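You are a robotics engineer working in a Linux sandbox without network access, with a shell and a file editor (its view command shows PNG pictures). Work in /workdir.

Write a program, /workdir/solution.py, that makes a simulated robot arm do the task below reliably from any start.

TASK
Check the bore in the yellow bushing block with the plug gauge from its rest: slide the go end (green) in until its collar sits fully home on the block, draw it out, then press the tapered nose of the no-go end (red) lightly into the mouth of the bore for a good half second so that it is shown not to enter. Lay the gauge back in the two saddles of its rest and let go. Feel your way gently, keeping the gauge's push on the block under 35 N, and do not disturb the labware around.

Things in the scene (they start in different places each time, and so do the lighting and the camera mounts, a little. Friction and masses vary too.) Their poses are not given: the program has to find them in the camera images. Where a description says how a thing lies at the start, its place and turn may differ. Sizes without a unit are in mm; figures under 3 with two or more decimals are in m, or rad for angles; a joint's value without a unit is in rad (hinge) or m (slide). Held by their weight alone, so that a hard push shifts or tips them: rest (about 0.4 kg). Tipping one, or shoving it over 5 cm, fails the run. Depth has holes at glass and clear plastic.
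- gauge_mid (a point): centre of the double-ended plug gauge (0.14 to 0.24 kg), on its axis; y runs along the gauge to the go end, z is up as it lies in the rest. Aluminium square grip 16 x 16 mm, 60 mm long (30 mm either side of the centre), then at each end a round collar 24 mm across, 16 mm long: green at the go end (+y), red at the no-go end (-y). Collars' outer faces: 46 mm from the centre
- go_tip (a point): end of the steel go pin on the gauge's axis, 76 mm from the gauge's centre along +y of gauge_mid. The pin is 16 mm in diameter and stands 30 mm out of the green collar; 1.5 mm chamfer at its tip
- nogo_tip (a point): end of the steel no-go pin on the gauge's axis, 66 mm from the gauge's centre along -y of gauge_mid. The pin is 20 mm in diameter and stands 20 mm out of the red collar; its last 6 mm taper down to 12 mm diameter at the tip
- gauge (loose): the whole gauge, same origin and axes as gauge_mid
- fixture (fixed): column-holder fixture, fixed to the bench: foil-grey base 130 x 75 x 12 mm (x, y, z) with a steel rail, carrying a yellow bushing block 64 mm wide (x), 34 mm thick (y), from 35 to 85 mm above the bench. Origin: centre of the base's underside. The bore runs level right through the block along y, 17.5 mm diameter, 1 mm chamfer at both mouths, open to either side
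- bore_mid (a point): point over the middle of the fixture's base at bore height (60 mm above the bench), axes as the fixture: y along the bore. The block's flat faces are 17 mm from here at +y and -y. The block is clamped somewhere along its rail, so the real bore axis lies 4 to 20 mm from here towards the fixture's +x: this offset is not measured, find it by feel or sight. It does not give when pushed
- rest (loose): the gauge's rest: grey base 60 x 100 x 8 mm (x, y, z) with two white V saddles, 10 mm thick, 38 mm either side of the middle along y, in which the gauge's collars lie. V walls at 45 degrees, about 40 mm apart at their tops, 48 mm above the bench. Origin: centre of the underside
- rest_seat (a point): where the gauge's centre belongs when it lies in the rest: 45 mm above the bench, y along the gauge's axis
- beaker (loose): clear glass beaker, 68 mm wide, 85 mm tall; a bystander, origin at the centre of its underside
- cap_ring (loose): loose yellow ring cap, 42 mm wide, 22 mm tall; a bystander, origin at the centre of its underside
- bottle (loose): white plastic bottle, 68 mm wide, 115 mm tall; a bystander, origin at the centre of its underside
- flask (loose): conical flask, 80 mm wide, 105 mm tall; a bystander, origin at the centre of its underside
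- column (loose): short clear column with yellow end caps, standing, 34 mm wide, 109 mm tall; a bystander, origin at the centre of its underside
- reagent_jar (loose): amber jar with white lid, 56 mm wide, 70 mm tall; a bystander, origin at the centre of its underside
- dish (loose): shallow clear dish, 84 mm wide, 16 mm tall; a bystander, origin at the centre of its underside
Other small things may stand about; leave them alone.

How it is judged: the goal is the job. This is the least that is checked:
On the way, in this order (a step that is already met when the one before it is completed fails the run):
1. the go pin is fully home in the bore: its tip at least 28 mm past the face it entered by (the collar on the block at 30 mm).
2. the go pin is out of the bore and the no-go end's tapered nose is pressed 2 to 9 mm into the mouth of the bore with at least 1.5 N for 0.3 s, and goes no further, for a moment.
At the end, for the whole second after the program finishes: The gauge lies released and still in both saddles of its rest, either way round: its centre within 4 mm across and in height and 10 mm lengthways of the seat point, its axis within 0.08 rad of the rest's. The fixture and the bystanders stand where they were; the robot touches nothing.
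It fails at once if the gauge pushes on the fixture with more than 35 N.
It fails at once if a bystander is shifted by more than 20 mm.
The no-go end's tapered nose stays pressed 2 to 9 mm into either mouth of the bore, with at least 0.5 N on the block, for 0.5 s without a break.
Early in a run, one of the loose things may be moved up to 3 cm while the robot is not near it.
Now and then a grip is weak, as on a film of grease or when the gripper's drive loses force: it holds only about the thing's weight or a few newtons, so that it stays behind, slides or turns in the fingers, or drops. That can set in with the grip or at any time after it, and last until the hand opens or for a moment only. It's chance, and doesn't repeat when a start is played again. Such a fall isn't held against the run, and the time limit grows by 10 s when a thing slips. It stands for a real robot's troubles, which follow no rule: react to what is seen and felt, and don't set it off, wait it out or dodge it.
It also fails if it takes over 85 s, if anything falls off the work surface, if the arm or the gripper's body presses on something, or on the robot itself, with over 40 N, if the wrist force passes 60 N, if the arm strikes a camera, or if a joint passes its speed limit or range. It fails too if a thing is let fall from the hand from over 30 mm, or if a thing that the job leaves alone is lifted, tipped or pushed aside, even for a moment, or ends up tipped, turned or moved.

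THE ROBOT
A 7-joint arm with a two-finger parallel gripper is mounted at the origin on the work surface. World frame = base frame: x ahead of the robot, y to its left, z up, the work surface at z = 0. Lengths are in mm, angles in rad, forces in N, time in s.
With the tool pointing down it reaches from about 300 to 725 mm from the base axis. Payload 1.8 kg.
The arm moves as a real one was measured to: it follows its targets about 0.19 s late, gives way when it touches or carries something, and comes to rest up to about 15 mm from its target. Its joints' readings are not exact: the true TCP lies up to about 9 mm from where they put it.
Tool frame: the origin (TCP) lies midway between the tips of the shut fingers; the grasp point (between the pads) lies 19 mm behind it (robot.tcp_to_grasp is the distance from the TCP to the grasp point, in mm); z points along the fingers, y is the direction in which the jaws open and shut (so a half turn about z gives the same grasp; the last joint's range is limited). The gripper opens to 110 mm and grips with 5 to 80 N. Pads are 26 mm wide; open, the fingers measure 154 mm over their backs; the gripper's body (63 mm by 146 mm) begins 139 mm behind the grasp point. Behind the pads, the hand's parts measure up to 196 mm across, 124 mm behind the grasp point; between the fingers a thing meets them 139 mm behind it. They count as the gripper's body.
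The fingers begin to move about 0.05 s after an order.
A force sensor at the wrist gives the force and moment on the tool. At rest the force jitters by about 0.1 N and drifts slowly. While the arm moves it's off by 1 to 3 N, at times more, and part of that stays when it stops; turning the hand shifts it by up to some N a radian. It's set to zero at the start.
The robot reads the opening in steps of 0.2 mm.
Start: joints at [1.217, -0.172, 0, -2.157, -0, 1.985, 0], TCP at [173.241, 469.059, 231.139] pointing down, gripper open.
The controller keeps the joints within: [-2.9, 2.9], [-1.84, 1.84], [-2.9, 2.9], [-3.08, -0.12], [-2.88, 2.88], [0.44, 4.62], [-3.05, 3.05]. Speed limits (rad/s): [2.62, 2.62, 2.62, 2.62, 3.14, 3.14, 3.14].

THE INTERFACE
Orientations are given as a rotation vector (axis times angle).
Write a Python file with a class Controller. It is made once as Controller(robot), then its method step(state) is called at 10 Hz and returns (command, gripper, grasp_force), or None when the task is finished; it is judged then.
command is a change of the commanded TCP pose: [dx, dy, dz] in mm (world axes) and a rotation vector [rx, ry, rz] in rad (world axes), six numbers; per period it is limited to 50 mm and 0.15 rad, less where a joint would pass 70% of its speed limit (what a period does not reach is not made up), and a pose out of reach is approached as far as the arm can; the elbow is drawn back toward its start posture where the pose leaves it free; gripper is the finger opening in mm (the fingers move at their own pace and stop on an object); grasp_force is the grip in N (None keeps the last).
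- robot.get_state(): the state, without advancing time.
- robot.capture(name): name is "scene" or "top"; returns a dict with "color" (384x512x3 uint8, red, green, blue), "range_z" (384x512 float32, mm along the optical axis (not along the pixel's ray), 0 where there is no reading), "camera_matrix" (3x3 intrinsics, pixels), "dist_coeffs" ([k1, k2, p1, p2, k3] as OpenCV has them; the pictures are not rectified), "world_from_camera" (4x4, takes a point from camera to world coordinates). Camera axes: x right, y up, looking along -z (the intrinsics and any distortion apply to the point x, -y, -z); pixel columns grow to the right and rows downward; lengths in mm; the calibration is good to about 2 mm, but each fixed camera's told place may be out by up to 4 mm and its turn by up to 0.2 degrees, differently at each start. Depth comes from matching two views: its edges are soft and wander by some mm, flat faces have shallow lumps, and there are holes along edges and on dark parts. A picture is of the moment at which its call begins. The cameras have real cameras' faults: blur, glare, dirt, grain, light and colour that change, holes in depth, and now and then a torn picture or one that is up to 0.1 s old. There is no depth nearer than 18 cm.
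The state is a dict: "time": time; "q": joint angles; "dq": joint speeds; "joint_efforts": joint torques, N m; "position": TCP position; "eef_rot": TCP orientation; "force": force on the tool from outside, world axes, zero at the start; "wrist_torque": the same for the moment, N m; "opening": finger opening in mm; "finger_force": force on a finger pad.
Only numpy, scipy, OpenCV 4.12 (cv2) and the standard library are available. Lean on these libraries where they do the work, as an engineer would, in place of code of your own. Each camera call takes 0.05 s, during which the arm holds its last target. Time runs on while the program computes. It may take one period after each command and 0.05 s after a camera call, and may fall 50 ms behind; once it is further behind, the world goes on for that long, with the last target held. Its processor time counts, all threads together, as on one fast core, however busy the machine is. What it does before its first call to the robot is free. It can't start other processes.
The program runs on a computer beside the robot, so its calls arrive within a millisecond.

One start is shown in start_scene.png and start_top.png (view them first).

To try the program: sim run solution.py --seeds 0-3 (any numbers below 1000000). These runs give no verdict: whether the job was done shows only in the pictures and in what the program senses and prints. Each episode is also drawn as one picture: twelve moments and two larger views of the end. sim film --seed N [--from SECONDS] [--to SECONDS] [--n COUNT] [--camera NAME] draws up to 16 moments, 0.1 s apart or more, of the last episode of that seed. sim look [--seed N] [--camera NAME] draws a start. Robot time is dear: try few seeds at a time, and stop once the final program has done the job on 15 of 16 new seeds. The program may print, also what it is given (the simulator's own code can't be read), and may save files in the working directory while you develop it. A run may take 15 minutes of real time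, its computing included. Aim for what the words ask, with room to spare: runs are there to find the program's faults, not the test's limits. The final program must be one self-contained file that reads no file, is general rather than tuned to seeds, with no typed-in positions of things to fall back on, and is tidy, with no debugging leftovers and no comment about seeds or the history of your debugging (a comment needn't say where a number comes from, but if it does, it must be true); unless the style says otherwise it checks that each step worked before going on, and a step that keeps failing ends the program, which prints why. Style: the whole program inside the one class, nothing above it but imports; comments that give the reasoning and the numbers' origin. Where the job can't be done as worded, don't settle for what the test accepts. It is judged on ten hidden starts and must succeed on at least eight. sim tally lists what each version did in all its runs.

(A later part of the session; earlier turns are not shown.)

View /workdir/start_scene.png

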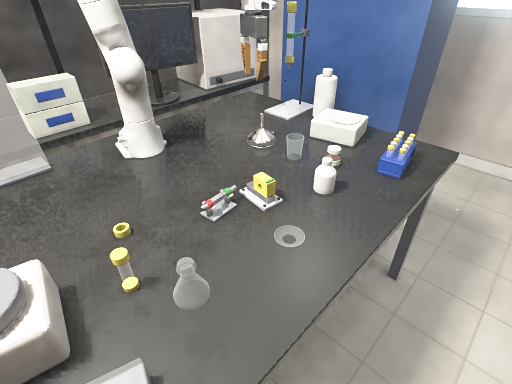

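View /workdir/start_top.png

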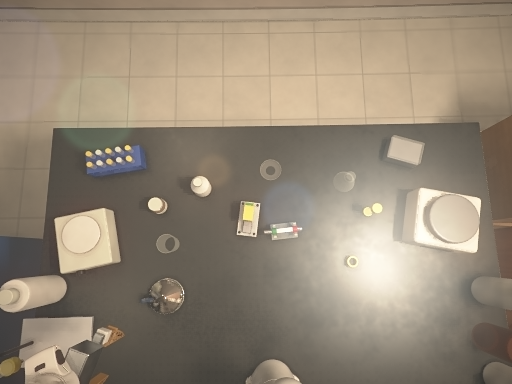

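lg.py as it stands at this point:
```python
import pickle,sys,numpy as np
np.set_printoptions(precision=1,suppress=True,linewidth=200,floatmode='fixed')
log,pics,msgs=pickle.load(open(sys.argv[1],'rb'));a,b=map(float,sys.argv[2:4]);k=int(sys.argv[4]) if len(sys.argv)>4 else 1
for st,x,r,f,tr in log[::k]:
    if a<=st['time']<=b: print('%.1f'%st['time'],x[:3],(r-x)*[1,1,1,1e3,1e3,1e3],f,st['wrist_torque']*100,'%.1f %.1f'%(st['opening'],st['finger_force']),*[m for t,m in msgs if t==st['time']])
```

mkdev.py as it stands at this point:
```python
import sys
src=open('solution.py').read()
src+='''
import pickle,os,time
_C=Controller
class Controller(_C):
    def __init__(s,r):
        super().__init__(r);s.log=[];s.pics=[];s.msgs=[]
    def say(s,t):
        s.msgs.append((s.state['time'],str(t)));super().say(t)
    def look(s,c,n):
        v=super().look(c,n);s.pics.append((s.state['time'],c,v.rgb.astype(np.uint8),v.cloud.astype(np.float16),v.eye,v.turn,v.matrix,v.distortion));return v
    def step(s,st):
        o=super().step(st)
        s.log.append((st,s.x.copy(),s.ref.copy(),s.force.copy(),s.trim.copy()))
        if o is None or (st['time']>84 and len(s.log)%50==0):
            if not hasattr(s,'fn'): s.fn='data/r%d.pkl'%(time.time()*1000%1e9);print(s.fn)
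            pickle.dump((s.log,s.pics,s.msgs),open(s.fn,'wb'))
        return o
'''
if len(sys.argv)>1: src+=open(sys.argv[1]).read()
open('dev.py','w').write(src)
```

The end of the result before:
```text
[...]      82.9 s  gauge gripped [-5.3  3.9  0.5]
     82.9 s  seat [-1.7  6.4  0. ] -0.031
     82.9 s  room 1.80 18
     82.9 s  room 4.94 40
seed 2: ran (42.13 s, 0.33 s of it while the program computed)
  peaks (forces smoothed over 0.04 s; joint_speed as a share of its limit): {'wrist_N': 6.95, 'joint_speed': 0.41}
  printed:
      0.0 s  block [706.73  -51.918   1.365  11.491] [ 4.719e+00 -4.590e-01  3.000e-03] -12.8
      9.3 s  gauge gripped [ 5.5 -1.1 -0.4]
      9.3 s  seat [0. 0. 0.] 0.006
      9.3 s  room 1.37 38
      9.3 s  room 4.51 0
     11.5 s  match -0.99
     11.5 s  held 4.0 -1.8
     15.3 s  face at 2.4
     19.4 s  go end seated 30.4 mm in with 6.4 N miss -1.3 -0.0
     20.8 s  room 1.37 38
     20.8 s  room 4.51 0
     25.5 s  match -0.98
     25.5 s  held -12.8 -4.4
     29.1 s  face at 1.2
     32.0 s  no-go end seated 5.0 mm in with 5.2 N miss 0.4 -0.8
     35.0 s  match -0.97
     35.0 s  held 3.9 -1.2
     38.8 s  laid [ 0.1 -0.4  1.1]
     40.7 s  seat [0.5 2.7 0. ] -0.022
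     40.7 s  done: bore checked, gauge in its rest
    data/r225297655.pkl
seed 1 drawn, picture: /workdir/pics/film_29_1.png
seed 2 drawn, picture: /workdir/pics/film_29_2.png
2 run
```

```bash
cd /workdir; sed -i "s/(st\['time'\]>84 and len(s.log)%50==0)/(st['time']>84.4 and (not hasattr(s,'fn') or len(s.log)%50==0))/" mkdev.py; sim film --seed 1 --from 6 --to 21 --n 16; python3 lg.py data/r225297655.pkl 3 20
```

```text
picture: /workdir/pics/part_0_1.png
3.1 [441.5  97.0 248.7] [ 39.0 -44.5  -8.2  -1.1  -4.7  33.0] [-0.1 -0.0 -0.4] [-8.3 -1.4  0.3] 52.0 0.0
3.2 [456.2  77.2 247.9] [ 33.8 -37.5 -21.1   5.9  -0.1  28.2] [ 0.6 -1.1  0.5] [-9.9 -4.5  0.8] 52.0 0.0
3.3 [469.2  61.0 245.0] [ 28.5 -31.8 -36.3   5.4   3.8  24.5] [ 0.4 -0.3 -0.4] [-12.2  -3.1   0.3] 52.0 0.0
3.4 [479.6  48.7 237.6] [ 24.1 -27.7 -49.1  -1.9   3.7  21.3] [-0.4 -0.8  2.5] [-9.7 -3.5 -0.8] 52.0 0.0
3.5 [488.3  38.0 224.5] [ 19.7 -22.8 -55.9  -6.6   2.9  16.9] [-1.0 -0.1  0.4] [-11.2  -0.4  -0.2] 52.0 0.0
3.6 [496.1  28.5 207.0] [ 14.3 -16.5 -56.0  -6.7   1.7  12.4] [1.3 0.1 1.2] [-11.2  -3.5  -0.9] 52.0 0.0
3.7 [502.4  20.7 186.5] [  8.7  -9.5 -48.5  -4.6  -0.1   8.0] [-0.4 -2.2  1.1] [-9.5 -4.3  0.1] 52.0 0.0
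3.8 [506.5  14.4 165.4] [  4.5  -3.2 -34.5  -1.5  -3.2   5.3] [-0.9  1.0 -0.1] [-10.9  -5.7   0.1] 52.0 0.0
3.9 [508.5  10.2 146.5] [  2.5   1.0 -16.6   2.6  -6.7   3.8] [-0.2  0.4  0.5] [-10.9  -4.8  -0.9] 52.0 0.0
4.0 [509.1   8.6 132.4] [  1.9   2.5  -2.5   6.8 -10.1   2.5] [ 0.4  0.5 -1.2] [-7.5 -4.1 -0.2] 52.0 0.0
4.1 [509.0   9.0 125.2] [  2.0   2.1   4.7   9.6 -12.2   1.2] [ 0.9 -0.3 -1.7] [-6.5 -3.4 -0.5] 52.0 0.0
4.2 [509.2  10.6 124.6] [  1.8   0.6   1.8   8.6 -10.6  -0.9] [-1.3  0.0  1.0] [-0.7  1.0 -0.3] 52.0 0.0
4.4 [511.0  11.3 129.3] [  0.0  -0.2 -12.7   1.0  -1.2  -1.2] [-0.7 -0.3  1.6] [-4.3  1.8 -0.5] 52.0 0.0
4.5 [511.3  10.6 129.1] [ -0.3   0.5 -27.0  -0.2   0.7  -2.3] [-0.7 -0.2  2.1] [-5.9 -0.2 -0.4] 52.0 0.0
4.6 [511.4  10.4 125.7] [ -0.3   0.7 -40.5  -1.8   3.0  -3.5] [-0.5 -1.0  2.8] [-7.0  2.2  0.2] 52.0 0.0
4.7 [511.3  10.9 117.0] [ -0.2   0.2 -48.4  -3.3   4.7  -4.6] [ 0.2 -0.6  2.8] [-7.5  1.1 -0.5] 52.0 0.0
4.8 [510.8  11.8 103.1] [  0.2  -0.7 -47.9  -4.3   4.7  -5.2] [0.1 0.7 1.5] [-5.7  1.0 -0.5] 52.0 0.0
4.9 [510.1  12.6  85.8] [  1.0  -1.5 -39.0  -3.8   3.0  -5.0] [-1.4 -0.8  0.7] [-4.5  2.1 -0.6] 52.0 0.0
5.0 [509.2  12.6  68.2] [  1.9  -1.6 -23.2  -1.9  -0.1  -3.7] [-0.8 -0.5 -0.2] [-3.8  1.7  0.9] 52.0 0.0
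5.1 [508.5  11.8  53.2] [ 2.5 -0.8 -8.2  1.2 -3.6 -2.2] [-0.5 -1.3 -0.4] [-4.2  3.3 -0.9] 52.0 0.0
5.2 [508.6  10.4  43.6] [ 2.5  0.7  1.4  5.1 -6.6 -1.0] [-0.1 -0.3 -0.5] [-3.6  0.1 -0.6] 52.0 0.0
5.3 [508.9   9.4  39.9] [ 2.1  1.7  5.1  6.6 -7.9  0.2] [ 0.1 -0.2  0.2] [-4.8 -4.2  0.4] 52.0 0.0
5.4 [509.8   9.4  40.7] [ 1.3  1.6  4.3  4.3 -6.0  1.3] [-0.4  0.1  1.1] [-5.4 -2.2  0.4] 52.0 0.0
5.5 [511.1  10.2  43.1] [-0.1  0.9  1.9  0.8 -1.3  1.7] [-1.2 -0.3  1.3] [-5.8 -1.9 -0.2] 52.0 0.0
5.6 [512.5  11.3  45.6] [-1.5 -0.3 -0.6 -2.5  3.4  1.4] [-0.4 -0.2  1.5] [-4.1  0.7 -0.3] 52.0 0.0
5.7 [513.3  12.3  47.1] [-2.3 -1.2 -2.1 -4.8  6.3  0.8] [ 0.0 -0.5  1.8] [-5.1  0.3 -0.1] 52.0 0.0
5.8 [513.2  12.9  47.1] [-2.2 -1.8 -2.1 -6.1  6.2  0.4] [-0.5 -0.3  1.3] [-5.4  4.3 -0.1] 52.0 0.0
5.9 [512.8  13.0  46.7] [-1.8 -1.9 -1.7 -6.7  5.2  0.1] [-0.8 -0.6  1.5] [-5.3  4.3 -0.5] 52.0 0.0
6.0 [512.4  12.4  46.0] [-1.4 -1.4 -1.0 -5.7  3.8  0.0] [-0.4 -0.1  1.5] [-6.2  3.2  0.6] 52.0 0.0
6.1 [512.1  11.8  45.3] [-1.0 -0.8 -0.3 -4.4  2.4  0.2] [-0.3 -0.3  1.1] [-6.1  3.2 -0.5] 52.0 0.0
6.2 [511.9  11.5  45.1] [-0.9 -0.5 -0.1 -3.6  2.0  0.3] [-0.4 -0.3  1.3] [-6.8  3.4 -0.1] 52.0 0.0
6.3 [511.8  11.6  45.0] [-0.8 -0.5  0.0 -3.2  1.6  0.2] [-0.2 -0.3  1.1] [-5.5  2.8  0.4] 52.0 0.0
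6.4 [511.7  11.8  44.8] [-0.7 -0.7  0.2 -3.1  1.3  0.0] [-0.2 -0.4  1.2] [-5.4  2.7  0.9] 52.0 0.0
6.5 [511.7  11.9  44.7] [-0.6 -0.9  0.3 -2.9  1.0 -0.2] [-0.2 -0.5  1.2] [-4.4  1.8 -0.2] 52.0 0.0
6.6 [511.6  11.9  44.6] [-0.5 -0.8  0.4 -2.5  0.7 -0.3] [-0.4 -0.5  1.2] [-5.1  2.0  0.4] 52.0 0.0
6.7 [511.5  11.6  44.5] [-0.5 -0.5  0.5 -2.2  0.4 -0.3] [-0.3 -0.1  1.1] [-4.5  2.0 -1.1] 50.4 0.0
6.8 [511.5  11.3  44.4] [-0.4 -0.2  0.6 -1.9  0.2 -0.3] [-0.1 -0.3  1.4] [-5.3  1.4 -0.5] 48.2 0.0
6.9 [511.4  11.2  44.3] [-0.4 -0.1  0.7 -1.7  0.1 -0.2] [-0.1 -0.2  1.4] [-5.4  1.9  0.1] 45.7 0.0
7.0 [511.5  11.2  44.4] [-0.4 -0.2  0.6 -1.6  0.2 -0.2] [-0.2 -0.1  1.1] [-5.5  0.9  1.1] 43.3 0.0
7.1 [511.6  11.5  44.6] [-0.5 -0.4  0.4 -1.7  0.6 -0.2] [-0.1 -0.3  1.3] [-4.3  0.5 -0.3] 41.0 0.0
7.2 [511.7  11.6  44.8] [-0.6 -0.6  0.2 -1.7  0.9 -0.4] [-0.5 -0.2  1.3] [-5.1  0.4  0.1] 38.6 0.0
7.3 [511.7  11.6  44.8] [-0.6 -0.5  0.2 -1.6  0.9 -0.6] [-0.5 -0.2  1.3] [-4.3  1.2 -0.5] 36.1 0.0
7.4 [511.6  11.4  44.8] [-0.6 -0.3  0.2 -1.5  0.8 -0.9] [-0.6 -0.4  1.1] [-4.6  1.7  0.4] 33.7 0.0
7.5 [511.6  11.1  44.7] [-0.6 -0.1  0.3 -1.3  0.6 -0.7] [-0.2 -0.2  1.4] [-4.6  0.2  0.5] 31.4 0.0
7.6 [511.6  11.0  44.6] [-0.5  0.0  0.4 -1.2  0.5 -0.2] [-0.5 -0.3  1.3] [-5.3  1.5 -0.2] 29.0 0.0
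7.7 [511.5  11.1  44.6] [-0.5 -0.1  0.4 -1.1  0.3  0.2] [-0.4 -0.4  1.0] [-6.2  1.4  0.2] 26.5 0.0
7.8 [511.5  11.4  44.6] [-0.5 -0.4  0.4 -1.2  0.3  0.0] [-0.6 -0.3  1.2] [-4.8  1.5  0.0] 24.1 0.0
7.9 [511.5  11.6  44.6] [-0.5 -0.6  0.4 -1.5  0.4 -0.7] [-0.5 -0.3  1.1] [-3.5  2.1  1.3] 21.9 0.0
8.0 [511.6  11.5  44.8] [-0.6 -0.5  0.2 -1.5  0.7 -1.2] [-0.2 -0.3  0.7] [-3.2 -6.4  0.2] 19.4 0.3
8.1 [511.6  11.3  44.9] [-0.5 -0.2  0.1 -1.3  0.8 -1.1] [0.3 0.0 1.0] [  0.0 -17.8   0.6] 16.9 0.3
8.2 [511.6  11.2  44.8] [-0.4  0.1  0.1 -0.8  0.7 -0.2] [-0.6 -0.4  1.2] [-4.8  4.3 -0.0] 18.7 0.0
8.3 [511.5  11.1  44.8] [-0.4  0.3  0.1 -0.4  0.6  0.5] [-0.4 -0.2  1.2] [-6.2  1.5  0.1] 19.8 0.0
8.4 [511.5  11.4  44.8] [-0.4 -0.0  0.1 -0.9  0.5  0.5] [-0.1 -0.5  1.4] [-4.7  1.0  0.3] 19.8 0.0
8.5 [511.5  11.8  44.7] [-0.3 -0.4  0.1 -1.6  0.4  0.1] [-0.0 -0.4  1.1] [-4.3  1.2 -0.7] 19.8 0.0
8.6 [511.4  11.9  44.7] [-0.3 -0.5  0.2 -1.9  0.3 -0.2] [-0.3 -0.4  1.1] [-3.7  1.5  0.5] 19.8 0.0
8.7 [511.4  11.5  44.7] [-0.3 -0.1  0.2 -1.0  0.3 -1.1] [ 0.1 -0.4  0.7] [-5.8  1.3  0.3] 19.8 0.0
8.8 [511.4  11.1  44.6] [-0.3  0.3  0.2  0.1  0.2 -0.8] [-0.2 -0.6  1.2] [-6.0  0.9 -0.2] 18.3 0.0
8.9 [511.4  11.1  44.6] [-0.3  0.3  0.2  0.1  0.2  0.2] [ 1.7 -0.6  0.9] [-13.9 -54.6  -1.1] 16.1 0.7
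9.0 [511.4  11.2  44.7] [-0.3  0.2  0.2 -0.4  0.3  0.4] [ 0.3 -0.7  0.6] [ -9.8 -23.2   4.1] 14.0 22.2
9.1 [511.4  11.2  44.6] [-0.3  0.2  0.2 -0.9  0.2  0.6] [ 0.5 -0.8  1.1] [-17.3 -20.2   3.1] 13.4 60.0
9.2 [511.4  11.2  44.6] [-0.3  0.2  0.2 -1.3  0.2  0.8] [ 0.5 -0.8  0.9] [-18.8 -17.6   4.5] 13.4 60.0
9.3 [511.4  11.2  44.6] [-0.3  0.2  3.7 -1.0  0.2 -0.1] [ 0.5 -0.6  1.0] [-13.5 -17.8  -1.4] 13.4 60.0 gauge gripped [ 5.5 -1.1 -0.4] seat [0. 0. 0.] 0.006 room 1.37 38 room 4.51 0
9.4 [511.4  11.2  44.7] [-0.3  0.2 13.4 -0.1  0.2 -0.5] [ 0.5 -0.5  0.5] [-11.8 -24.9  -1.4] 13.4 60.0
9.5 [511.3  11.3  45.0] [-0.2  0.1 27.7  1.0 -0.0 -0.2] [ 0.3 -0.8 -1.4] [ -6.1 -22.8   0.2] 13.4 60.0
9.6 [509.7  11.5  47.2] [ 1.4 -0.1 42.4  1.6 -4.5  0.1] [-0.7 -0.8 -1.7] [-3.8  1.1  0.1] 13.4 60.0
9.7 [508.2  11.8  54.1] [  2.9  -0.4  52.1   1.5 -10.0  -0.1] [-0.0 -1.1 -2.4] [-4.6  3.9  0.4] 13.4 60.0
9.8 [508.7  12.0  67.0] [  2.6  -0.7  52.7   0.7 -11.8  -0.5] [ 0.2 -1.5 -3.0] [-4.4 -0.0  0.6] 13.4 60.0
9.9 [510.2  12.1  84.4] [ 4.5 -4.2 43.6 -0.5 -9.7 -2.6] [-1.2 -1.7 -1.1] [-4.2 -4.5 -0.6] 13.4 60.0
10.0 [511.5  12.0 102.9] [ 11.4 -12.1  27.0  -1.9  -5.5  -7.3] [-0.8  1.2  0.5] [-2.1 -2.1  1.1] 13.4 60.0
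10.1 [512.5  10.9 118.8] [ 23.0 -23.1  11.1  -3.1  -1.0 -12.5] [-0.5 -0.5  0.0] [0.8 8.0 1.2] 13.4 60.0
10.2 [515.6   7.3 128.5] [ 36.0 -35.2   1.4  -4.0   2.4 -15.8] [-0.7 -0.2  0.0] [5.6 3.1 0.8] 13.4 60.0
10.3 [521.5  -0.1 132.2] [ 48.8 -45.9  -2.3  -3.2   3.9 -20.6] [-0.4 -0.3 -1.2] [ 9.1 13.7  0.4] 13.4 60.0
10.4 [531.0 -12.1 132.9] [ 59.5 -53.6  -3.0  -1.1   3.7 -25.3] [-2.0  0.3 -0.8] [10.2 17.0  0.1] 13.4 60.0
10.5 [545.0 -28.9 132.6] [ 66.1 -56.9  -2.7   2.8   3.2 -28.5] [-0.7  1.2 -1.4] [ 7.8 13.0  0.6] 13.4 60.0
10.6 [562.5 -49.0 132.2] [ 68.3 -55.9  -2.3   7.0   2.9 -28.9] [-0.7  0.2 -2.3] [-0.2  8.4  0.9] 13.4 60.0
10.7 [581.9 -70.1 131.9] [ 66.6 -51.9  -2.0   8.5   2.7 -26.5] [-0.6  1.0 -1.0] [-4.0  3.9  0.2] 13.4 60.0
10.8 [601.7 -90.8 131.7] [ 61.4 -45.4  -1.8   8.9   2.3 -22.4] [-0.4 -1.5 -0.4] [-7.9 -0.0 -0.4] 13.4 60.0
10.9 [ 620.8 -110.0  131.2] [ 52.9 -36.6  -1.3   8.9   1.7 -17.3] [ 0.1 -1.0  0.7] [-10.4  -3.4  -0.4] 13.4 60.0
11.0 [ 638.1 -126.7  130.4] [ 41.7 -25.8  -0.5   8.9   0.7 -11.4] [-0.3 -0.8 -0.2] [-12.0  -7.1  -0.9] 13.4 60.0
11.1 [ 652.8 -140.5  129.1] [ 28.4 -13.4   0.8   9.4  -0.6  -4.9] [-0.3 -0.6 -0.4] [-14.1  -9.6  -0.3] 13.4 60.0
11.2 [ 664.0 -150.6  127.5] [17.1 -3.2  2.4 10.0 -1.9  0.1] [ 0.7 -1.6 -0.5] [-16.2 -10.8   0.1] 13.4 60.0
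11.3 [ 671.6 -156.3  125.9] [ 9.6  2.5  4.0 10.7 -2.8  2.5] [-0.6 -1.4 -1.5] [-16.7  -9.0  -1.3] 13.4 60.0
11.4 [ 675.8 -157.6  124.8] [ 5.4  3.8  5.1 10.2 -3.8  2.3] [ 0.4 -0.4 -0.9] [-11.6  -6.2   0.9] 13.4 60.0
11.5 [ 678.2 -156.2  125.0] [ 2.9  2.2  1.5  8.1 -4.2 -0.1] [-0.1 -0.5 -1.8] [-4.8 -3.3 -1.1] 13.4 60.0 match -0.99 held 4.0 -1.8
11.8 [ 680.8 -152.8  127.9] [  0.2  -1.8 -11.1   3.8  -2.2  -4.4] [-0.1 -0.2 -0.5] [-3.6 -3.1 -0.2] 13.4 60.0
11.9 [ 680.9 -152.8  127.7] [ -0.0  -2.6 -24.8   2.8  -2.2  -4.2] [ 0.2 -0.4 -0.3] [-3.9 -3.9  0.9] 13.4 60.0
12.0 [ 680.4 -153.2  124.7] [  0.2  -3.0 -37.4   1.4  -3.5  -3.1] [0.1 0.1 0.6] [-3.9 -2.0 -0.4] 13.4 60.0
12.1 [ 679.9 -154.1  116.3] [  0.6  -2.9 -43.1   0.6  -3.3  -1.3] [-0.0  0.3  0.1] [-5.4 -0.9  0.3] 13.4 60.0
12.2 [ 679.1 -155.0  102.6] [  1.3  -2.6 -39.3  -0.1  -4.0   0.4] [ 0.1 -0.0 -1.3] [-6.7  0.6  0.3] 13.4 60.0
12.3 [ 678.3 -155.6   85.9] [  2.1  -2.1 -26.3  -0.7  -5.8   1.3] [ 0.3 -1.8 -0.8] [-7.5 -2.1 -0.1] 13.4 60.0
12.4 [ 677.4 -156.0   69.8] [  2.9  -1.8 -10.2  -1.4  -8.2   1.6] [-0.6 -0.1 -2.3] [-8.1 -0.8  1.2] 13.4 60.0
12.5 [ 677.0 -156.2   58.1] [  3.4  -1.5   1.5  -1.9 -10.3   2.0] [-0.6 -1.3 -2.3] [-6.7  2.9 -0.7] 13.4 60.0
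12.6 [ 677.4 -156.5   53.5] [  3.0  -1.3   6.2  -2.0 -10.2   2.3] [-0.0 -0.4 -2.7] [-7.2 -2.4  0.2] 13.4 60.0
12.7 [ 678.5 -156.6   54.5] [ 1.9 -1.2  5.1 -1.8 -7.0  2.3] [-0.4 -0.5 -0.9] [-7.0 -2.6  0.2] 13.4 60.0
12.8 [ 679.7 -156.7   56.9] [ 0.7 -1.1  2.7 -1.9 -2.9  2.4] [ 0.1  0.2 -0.9] [-5.7  1.8 -0.2] 13.4 60.0
12.9 [ 680.6 -156.7   59.1] [-0.2 -1.0  0.5 -2.1  0.4  2.6] [-0.5  0.3 -0.5] [-5.7  0.5  0.0] 13.4 60.0
13.0 [ 681.1 -156.8   60.4] [-0.7 -0.9 -0.8 -2.2  2.3  2.7] [-0.3 -0.5 -0.8] [-6.5  0.0 -1.0] 13.4 60.0
13.1 [ 681.1 -156.9   60.6] [-0.7 -0.9 -0.9 -2.0  2.4  2.4] [-0.3 -0.4 -1.3] [-6.1  4.3  0.4] 13.4 60.0
13.2 [ 681.0 -157.1   60.5] [-0.6 -0.6 -0.9 -0.8  2.0  0.9] [-0.4 -0.5 -1.3] [-6.5  2.6  0.3] 13.4 60.0
13.3 [ 681.0 -157.2   60.5] [-0.6 -0.6 -0.9 -0.2  1.8 -0.3] [-0.4 -0.2 -1.0] [-6.9  2.8  0.0] 13.4 60.0
13.4 [ 681.0 -157.0   60.5] [-0.6 -0.8 -0.8 -1.1  2.0 -0.4] [-0.3 -0.4 -1.3] [-6.6  3.5  0.6] 13.4 60.0
13.5 [ 681.0 -156.8   60.4] [-0.6 -0.9 -0.8 -2.5  2.2 -0.1] [-0.3 -0.4 -1.1] [-6.0  3.0 -0.1] 13.4 60.0
13.6 [ 681.0 -157.0   60.4] [-0.6 -0.8 -0.7 -2.9  2.3  0.1] [-0.5 -0.5 -1.3] [-5.1  2.0 -0.0] 13.4 60.0
13.7 [ 680.8 -157.6   60.4] [-0.5 -0.2 -0.7 -1.0  1.8 -1.1] [-0.1 -0.4 -1.2] [-6.7  2.4  0.6] 13.4 60.0
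13.8 [ 680.7 -158.0   60.4] [-0.3  0.2 -0.7  0.9  1.3 -2.6] [-0.1 -0.3 -1.0] [-7.3  2.8  0.3] 13.4 60.0
13.9 [ 680.7 -157.8   60.4] [-0.4  0.0 -0.7  0.6  1.3 -3.0] [-0.3 -0.4 -1.3] [-6.8  1.1 -0.5] 13.4 60.0
14.0 [ 680.9 -157.2   60.3] [-0.1  1.3 -0.7 -1.2  1.7 -3.2] [0.0 0.1 0.0] [-4.8  1.7 -0.2] 13.4 60.0
14.1 [ 680.9 -156.7   60.2] [ 0.2  2.8 -0.6 -3.0  2.0 -2.9] [ 0.1 -0.1  0.0] [-7.1  0.7  0.1] 13.4 60.0
14.2 [ 681.0 -156.5   60.2] [ 0.6  4.5 -0.6 -2.8  1.9 -1.6] [ 0.1 -0.2  0.1] [-9.5  2.2  1.1] 13.4 60.0
14.3 [ 681.1 -155.9   60.2] [ 0.8  5.6 -0.6 -0.8  1.3 -1.0] [-0.2 -0.1 -0.2] [-8.3  2.1  0.2] 13.4 60.0
14.4 [ 681.4 -154.3   60.1] [ 0.9  5.8 -0.5 -0.2  1.1 -0.7] [ 0.4 -0.5 -0.3] [-7.0  2.3  0.0] 13.4 60.0
14.5 [ 681.9 -152.0   60.1] [ 0.7  5.3 -0.5 -1.7  1.3 -0.4] [-0.2 -0.3  0.1] [-6.8  2.6  0.5] 13.4 60.0
14.6 [ 682.4 -149.7   60.1] [ 0.6  4.9 -0.4 -3.6  1.7 -0.3] [-0.5  0.3  0.2] [-6.2  1.9  1.0] 13.4 60.0
14.7 [ 682.8 -147.9   60.0] [ 0.7  5.0 -0.4 -4.3  1.7 -0.2] [0.1 0.3 0.2] [-4.8  2.2  0.1] 13.4 60.0
14.8 [ 683.0 -146.9   60.0] [ 0.9  6.0 -0.4 -2.5  1.2 -0.1] [-0.3  0.0  0.2] [-7.7  1.8  0.1] 13.4 60.0
14.9 [ 683.2 -145.8   60.0] [ 1.0  6.6 -0.3 -0.5  0.7  0.1] [-0.1 -0.3 -0.2] [-8.5  1.6  0.3] 13.4 60.0
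15.0 [ 683.6 -143.8   59.9] [ 0.7  5.1 -0.3 -0.1  0.6  0.2] [-1.0 -2.2  0.1] [-92.9  18.9  -2.8] 13.4 60.0
15.1 [ 683.6 -143.8   59.9] [ 0.9  6.0 -0.3  2.1  0.1  0.3] [-0.7 -1.5  0.5] [-55.2  17.9   2.0] 13.4 60.0
15.2 [ 683.6 -143.8   59.9] [ 1.1  7.0 -0.3  2.1  0.1  0.3] [-0.7 -1.3  0.3] [-52.8  15.2   1.4] 13.4 60.0
15.3 [ 683.6 -143.7   59.9] [ 2.3  7.0 -0.3  2.0  0.1  0.2] [-0.7 -2.3  0.3] [-79.4  17.3   1.6] 13.4 60.0 face at 2.4
15.4 [ 683.6 -143.7   59.9] [ 3.4  7.0 -0.3  2.0  0.1  0.2] [-0.8 -2.4  0.4] [-86.6  18.0   1.6] 13.4 60.0
15.5 [ 683.6 -143.7   59.8] [ 4.5  6.8 -0.2  1.2  0.1  0.5] [-0.9 -2.7  0.8] [-89.8  18.5   0.4] 13.4 60.0
15.6 [ 683.6 -143.7   59.6] [ 5.6  6.9  0.1 -0.4  0.2  1.1] [-1.2 -2.2  0.7] [-80.7  27.4   3.4] 13.4 60.0
15.7 [ 683.8 -143.8   59.3] [ 6.5  7.2  0.4 -1.6 -0.3  1.5] [-0.9 -2.0  0.4] [-76.2  30.4   4.7] 13.4 60.0
15.8 [ 684.3 -143.9   59.0] [ 7.2  7.3  0.6 -1.8 -1.3  1.5] [-1.1 -2.4  0.4] [-86.8  36.6   5.5] 13.4 60.0
15.9 [ 685.1 -144.1   58.8] [ 7.5  7.5  0.8 -1.7 -2.3  1.2] [-1.4 -2.2  0.3] [-83.2  35.8   5.7] 13.4 60.0
16.0 [ 686.4 -144.3   58.7] [ 7.3  7.7  0.9 -1.6 -2.4  1.0] [-0.9 -2.6  0.1] [-88.8  36.4   5.3] 13.4 60.0
16.1 [ 687.8 -144.6   58.7] [ 7.0  7.9  1.0 -1.5 -2.2  0.9] [-1.3 -2.5  0.0] [-91.9  36.4   4.8] 13.4 60.0
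16.2 [ 689.4 -144.9   58.7] [ 6.5  7.9  0.9 -1.3 -1.7  0.8] [-1.5 -2.8 -0.2] [-96.9  36.0   5.5] 13.4 60.0
16.3 [ 690.8 -145.1   58.8] [ 6.1  7.9  0.9 -1.2 -1.3  0.7] [-1.2 -2.9 -0.0] [-93.3  38.8   6.9] 13.4 60.0
16.4 [ 692.1 -145.3   58.9] [ 6.0  8.0  0.8 -1.2 -1.3  0.4] [-1.0 -2.5  0.0] [-76.3  33.3   5.5] 13.4 60.0
16.5 [ 694.6 -143.9   59.2] [ 1.9  9.3  0.0 -2.1  1.4 -1.7] [ 0.0 -0.7 -0.5] [-2.0 -2.7  0.7] 13.4 60.0
16.6 [ 696.8 -140.8   59.6] [ 0.1  8.5 -0.4 -4.7  2.9 -5.6] [-0.6 -0.4  0.1] [-2.6 35.8  8.6] 13.4 60.0
16.7 [ 697.2 -138.3   59.6] [-0.0  8.4 -0.4 -5.1  2.8 -5.5] [-1.4 -0.3 -0.2] [-9.0 32.9  6.2] 13.4 60.0
16.8 [ 697.4 -136.1   59.5] [ 0.1  8.3 -0.3 -2.6  1.5 -3.8] [-1.1 -0.5 -0.0] [-7.1 15.2  2.4] 13.4 60.0
16.9 [ 697.9 -133.3   59.4] [-0.0  7.8 -0.1 -0.9  0.8 -2.1] [-1.0 -0.6  0.8] [-4.7 23.7  3.2] 13.4 60.0
17.0 [ 698.3 -130.5   59.4] [-0.0  7.4 -0.0 -0.6  0.6 -1.4] [-0.6 -0.2  0.6] [-3.2 24.9  4.0] 13.4 60.0
17.1 [ 698.6 -128.2   59.2] [ 0.2  7.5  0.3 -0.7  0.3 -0.6] [-0.2  0.2  0.9] [-4.7 20.0  3.4] 13.4 60.0
17.2 [ 699.0 -126.1   59.2] [ 0.0  7.6  0.4 -0.9  0.3  0.3] [-1.3 -0.7  0.9] [-6.1 21.1  3.2] 13.4 60.0
17.3 [ 699.4 -123.8   59.3] [-0.0  7.7  0.6 -1.0  0.4  1.0] [-0.5 -0.1  1.1] [-7.0 20.6  2.7] 13.4 60.0
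17.4 [ 699.8 -121.2   59.3] [-0.0  7.6  0.6 -1.5  0.5  0.9] [-0.4  0.7  0.7] [-6.4 10.8  2.1] 13.4 60.0
17.5 [ 700.2 -118.8   59.3] [ 0.0  7.4  0.7 -1.5  0.5  1.0] [-0.3 -0.8 -0.0] [-6.2  8.2  0.6] 13.4 60.0
17.6 [ 700.6 -116.6   59.4] [-0.1  6.6  0.7  0.3  0.3  0.9] [-1.0 -3.2  1.0] [-127.4   39.8   -0.5] 13.4 60.0
17.7 [ 700.6 -116.7   59.6] [ 0.3  8.5  0.5  4.3 -0.2  1.1] [-0.4 -2.2  0.3] [-78.2  11.0  -2.8] 13.4 60.0
17.8 [ 700.6 -116.7   59.6] [ 0.7 10.3  0.4  4.3 -0.2  1.1] [-0.1 -1.9  0.1] [-52.9   1.2  -3.0] 13.4 60.0
17.9 [ 700.6 -116.5   59.6] [ 1.0 11.7  0.5  4.1 -0.2  1.0] [-0.1 -3.1  0.1] [-103.0    4.6   -3.4] 13.4 60.0
18.0 [ 700.6 -116.5   59.6] [ 1.3 13.0  0.5  4.1 -0.2  0.9] [-0.3 -3.7  0.3] [-118.5    7.7   -4.4] 13.4 60.0
18.1 [ 700.5 -116.4   59.7] [ 1.7 14.2  0.4  4.1 -0.2  0.9] [-0.0 -3.9  0.0] [-130.7    1.4   -5.1] 13.4 60.0
18.2 [ 700.5 -116.4   59.7] [ 2.0 15.3  0.4  4.0 -0.2  0.9] [ 0.0 -4.5 -0.0] [-144.5    0.2   -5.8] 13.4 60.0
18.3 [ 700.5 -116.4   59.7] [ 2.3 16.3  0.4  3.8 -0.2  0.9] [-0.0 -4.6 -0.1] [-155.8    1.8   -6.4] 13.4 60.0
18.4 [ 700.5 -116.3   59.7] [ 2.7 17.2  0.4  3.5 -0.2  1.0] [-0.0 -4.9 -0.1] [-162.9    1.8   -7.2] 13.4 60.0
18.5 [ 700.5 -116.3   59.6] [ 2.9 18.1  0.4  3.1 -0.1  1.1] [-0.2 -5.1 -0.2] [-172.1    4.4   -6.9] 13.4 60.0
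18.6 [ 700.5 -116.3   59.6] [ 3.2 18.9  0.4  3.0 -0.1  1.1] [-0.3 -5.4 -0.1] [-181.2    6.2   -6.8] 13.4 60.0
18.7 [ 700.5 -116.3   59.6] [ 3.4 19.6  0.4  2.9 -0.1  1.1] [-0.3 -5.7 -0.1] [-189.1    7.9   -7.3] 13.4 60.0
18.8 [ 700.5 -116.2   59.6] [ 3.6 20.2  0.4  2.9 -0.1  1.1] [-0.4 -5.7 -0.1] [-196.1    9.3   -7.6] 13.4 60.0
18.9 [ 700.5 -116.2   59.6] [ 3.8 20.8  0.4  2.6 -0.0  1.2] [-0.4 -5.9 -0.2] [-200.0   10.8   -6.9] 13.4 60.0
19.0 [ 700.5 -116.2   59.6] [ 4.0 21.4  0.3  2.3  0.0  1.2] [-0.4 -6.0 -0.3] [-207.5   11.9   -6.3] 13.4 60.0
19.1 [ 700.5 -116.2   59.6] [ 4.2 21.7  0.3  2.3  0.0  1.2] [-0.5 -6.3 -0.2] [-213.7   14.6   -7.2] 13.4 60.0
19.2 [ 700.6 -116.2   59.6] [ 4.2 22.0  0.3  2.3  0.0  1.2] [-0.6 -6.3 -0.1] [-215.8   15.7   -8.0] 13.4 60.0
19.3 [ 700.6 -116.2   59.6] [ 4.4 22.3  0.3  2.2  0.0  1.3] [-0.6 -6.6 -0.2] [-217.1   15.5   -6.2] 13.4 60.0
19.4 [ 700.6 -116.2   59.6] [-0.8 -3.4  0.3  1.9  0.1  1.4] [-0.5 -6.4 -0.4] [-219.7   17.3   -6.5] 13.4 60.0 go end seated 30.4 mm in with 6.4 N miss -1.3 -0.0
19.5 [ 700.5 -116.4   59.6] [-1.5 -6.6  0.3  1.7  0.1  1.7] [-0.3 -4.6 -0.4] [-167.3   10.4   -5.6] 13.4 60.0
19.6 [ 700.0 -117.3   59.5] [-1.7 -8.9  0.4 -4.7  0.7 -1.2] [ 0.2  0.7 -0.6] [10.0 -2.4  0.2] 13.4 60.0
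19.7 [ 699.0 -121.7   59.5] [-1.3 -7.9  0.4 -9.9  1.2 -2.2] [ 0.3 -0.8  0.2] [-16.3   0.9  -0.7] 13.4 60.0
19.8 [ 698.1 -126.5   59.5] [-1.2 -6.6  0.4 -9.2  1.2  0.9] [ 0.1 -1.0  0.4] [-18.7   3.9  -1.0] 13.4 60.0
19.9 [ 697.7 -128.6   59.5] [-1.5 -7.9  0.4 -7.6  0.9  3.2] [-0.3  0.1  0.0] [-9.1  0.6  0.3] 13.4 60.0
20.0 [ 697.5 -129.8   59.5] [ -2.0 -10.1   0.4  -6.8   0.7   3.0] [ 0.0 -0.0  0.1] [-4.7  0.1  0.4] 13.4 60.0
```

View /workdir/pics/part_0_1.png

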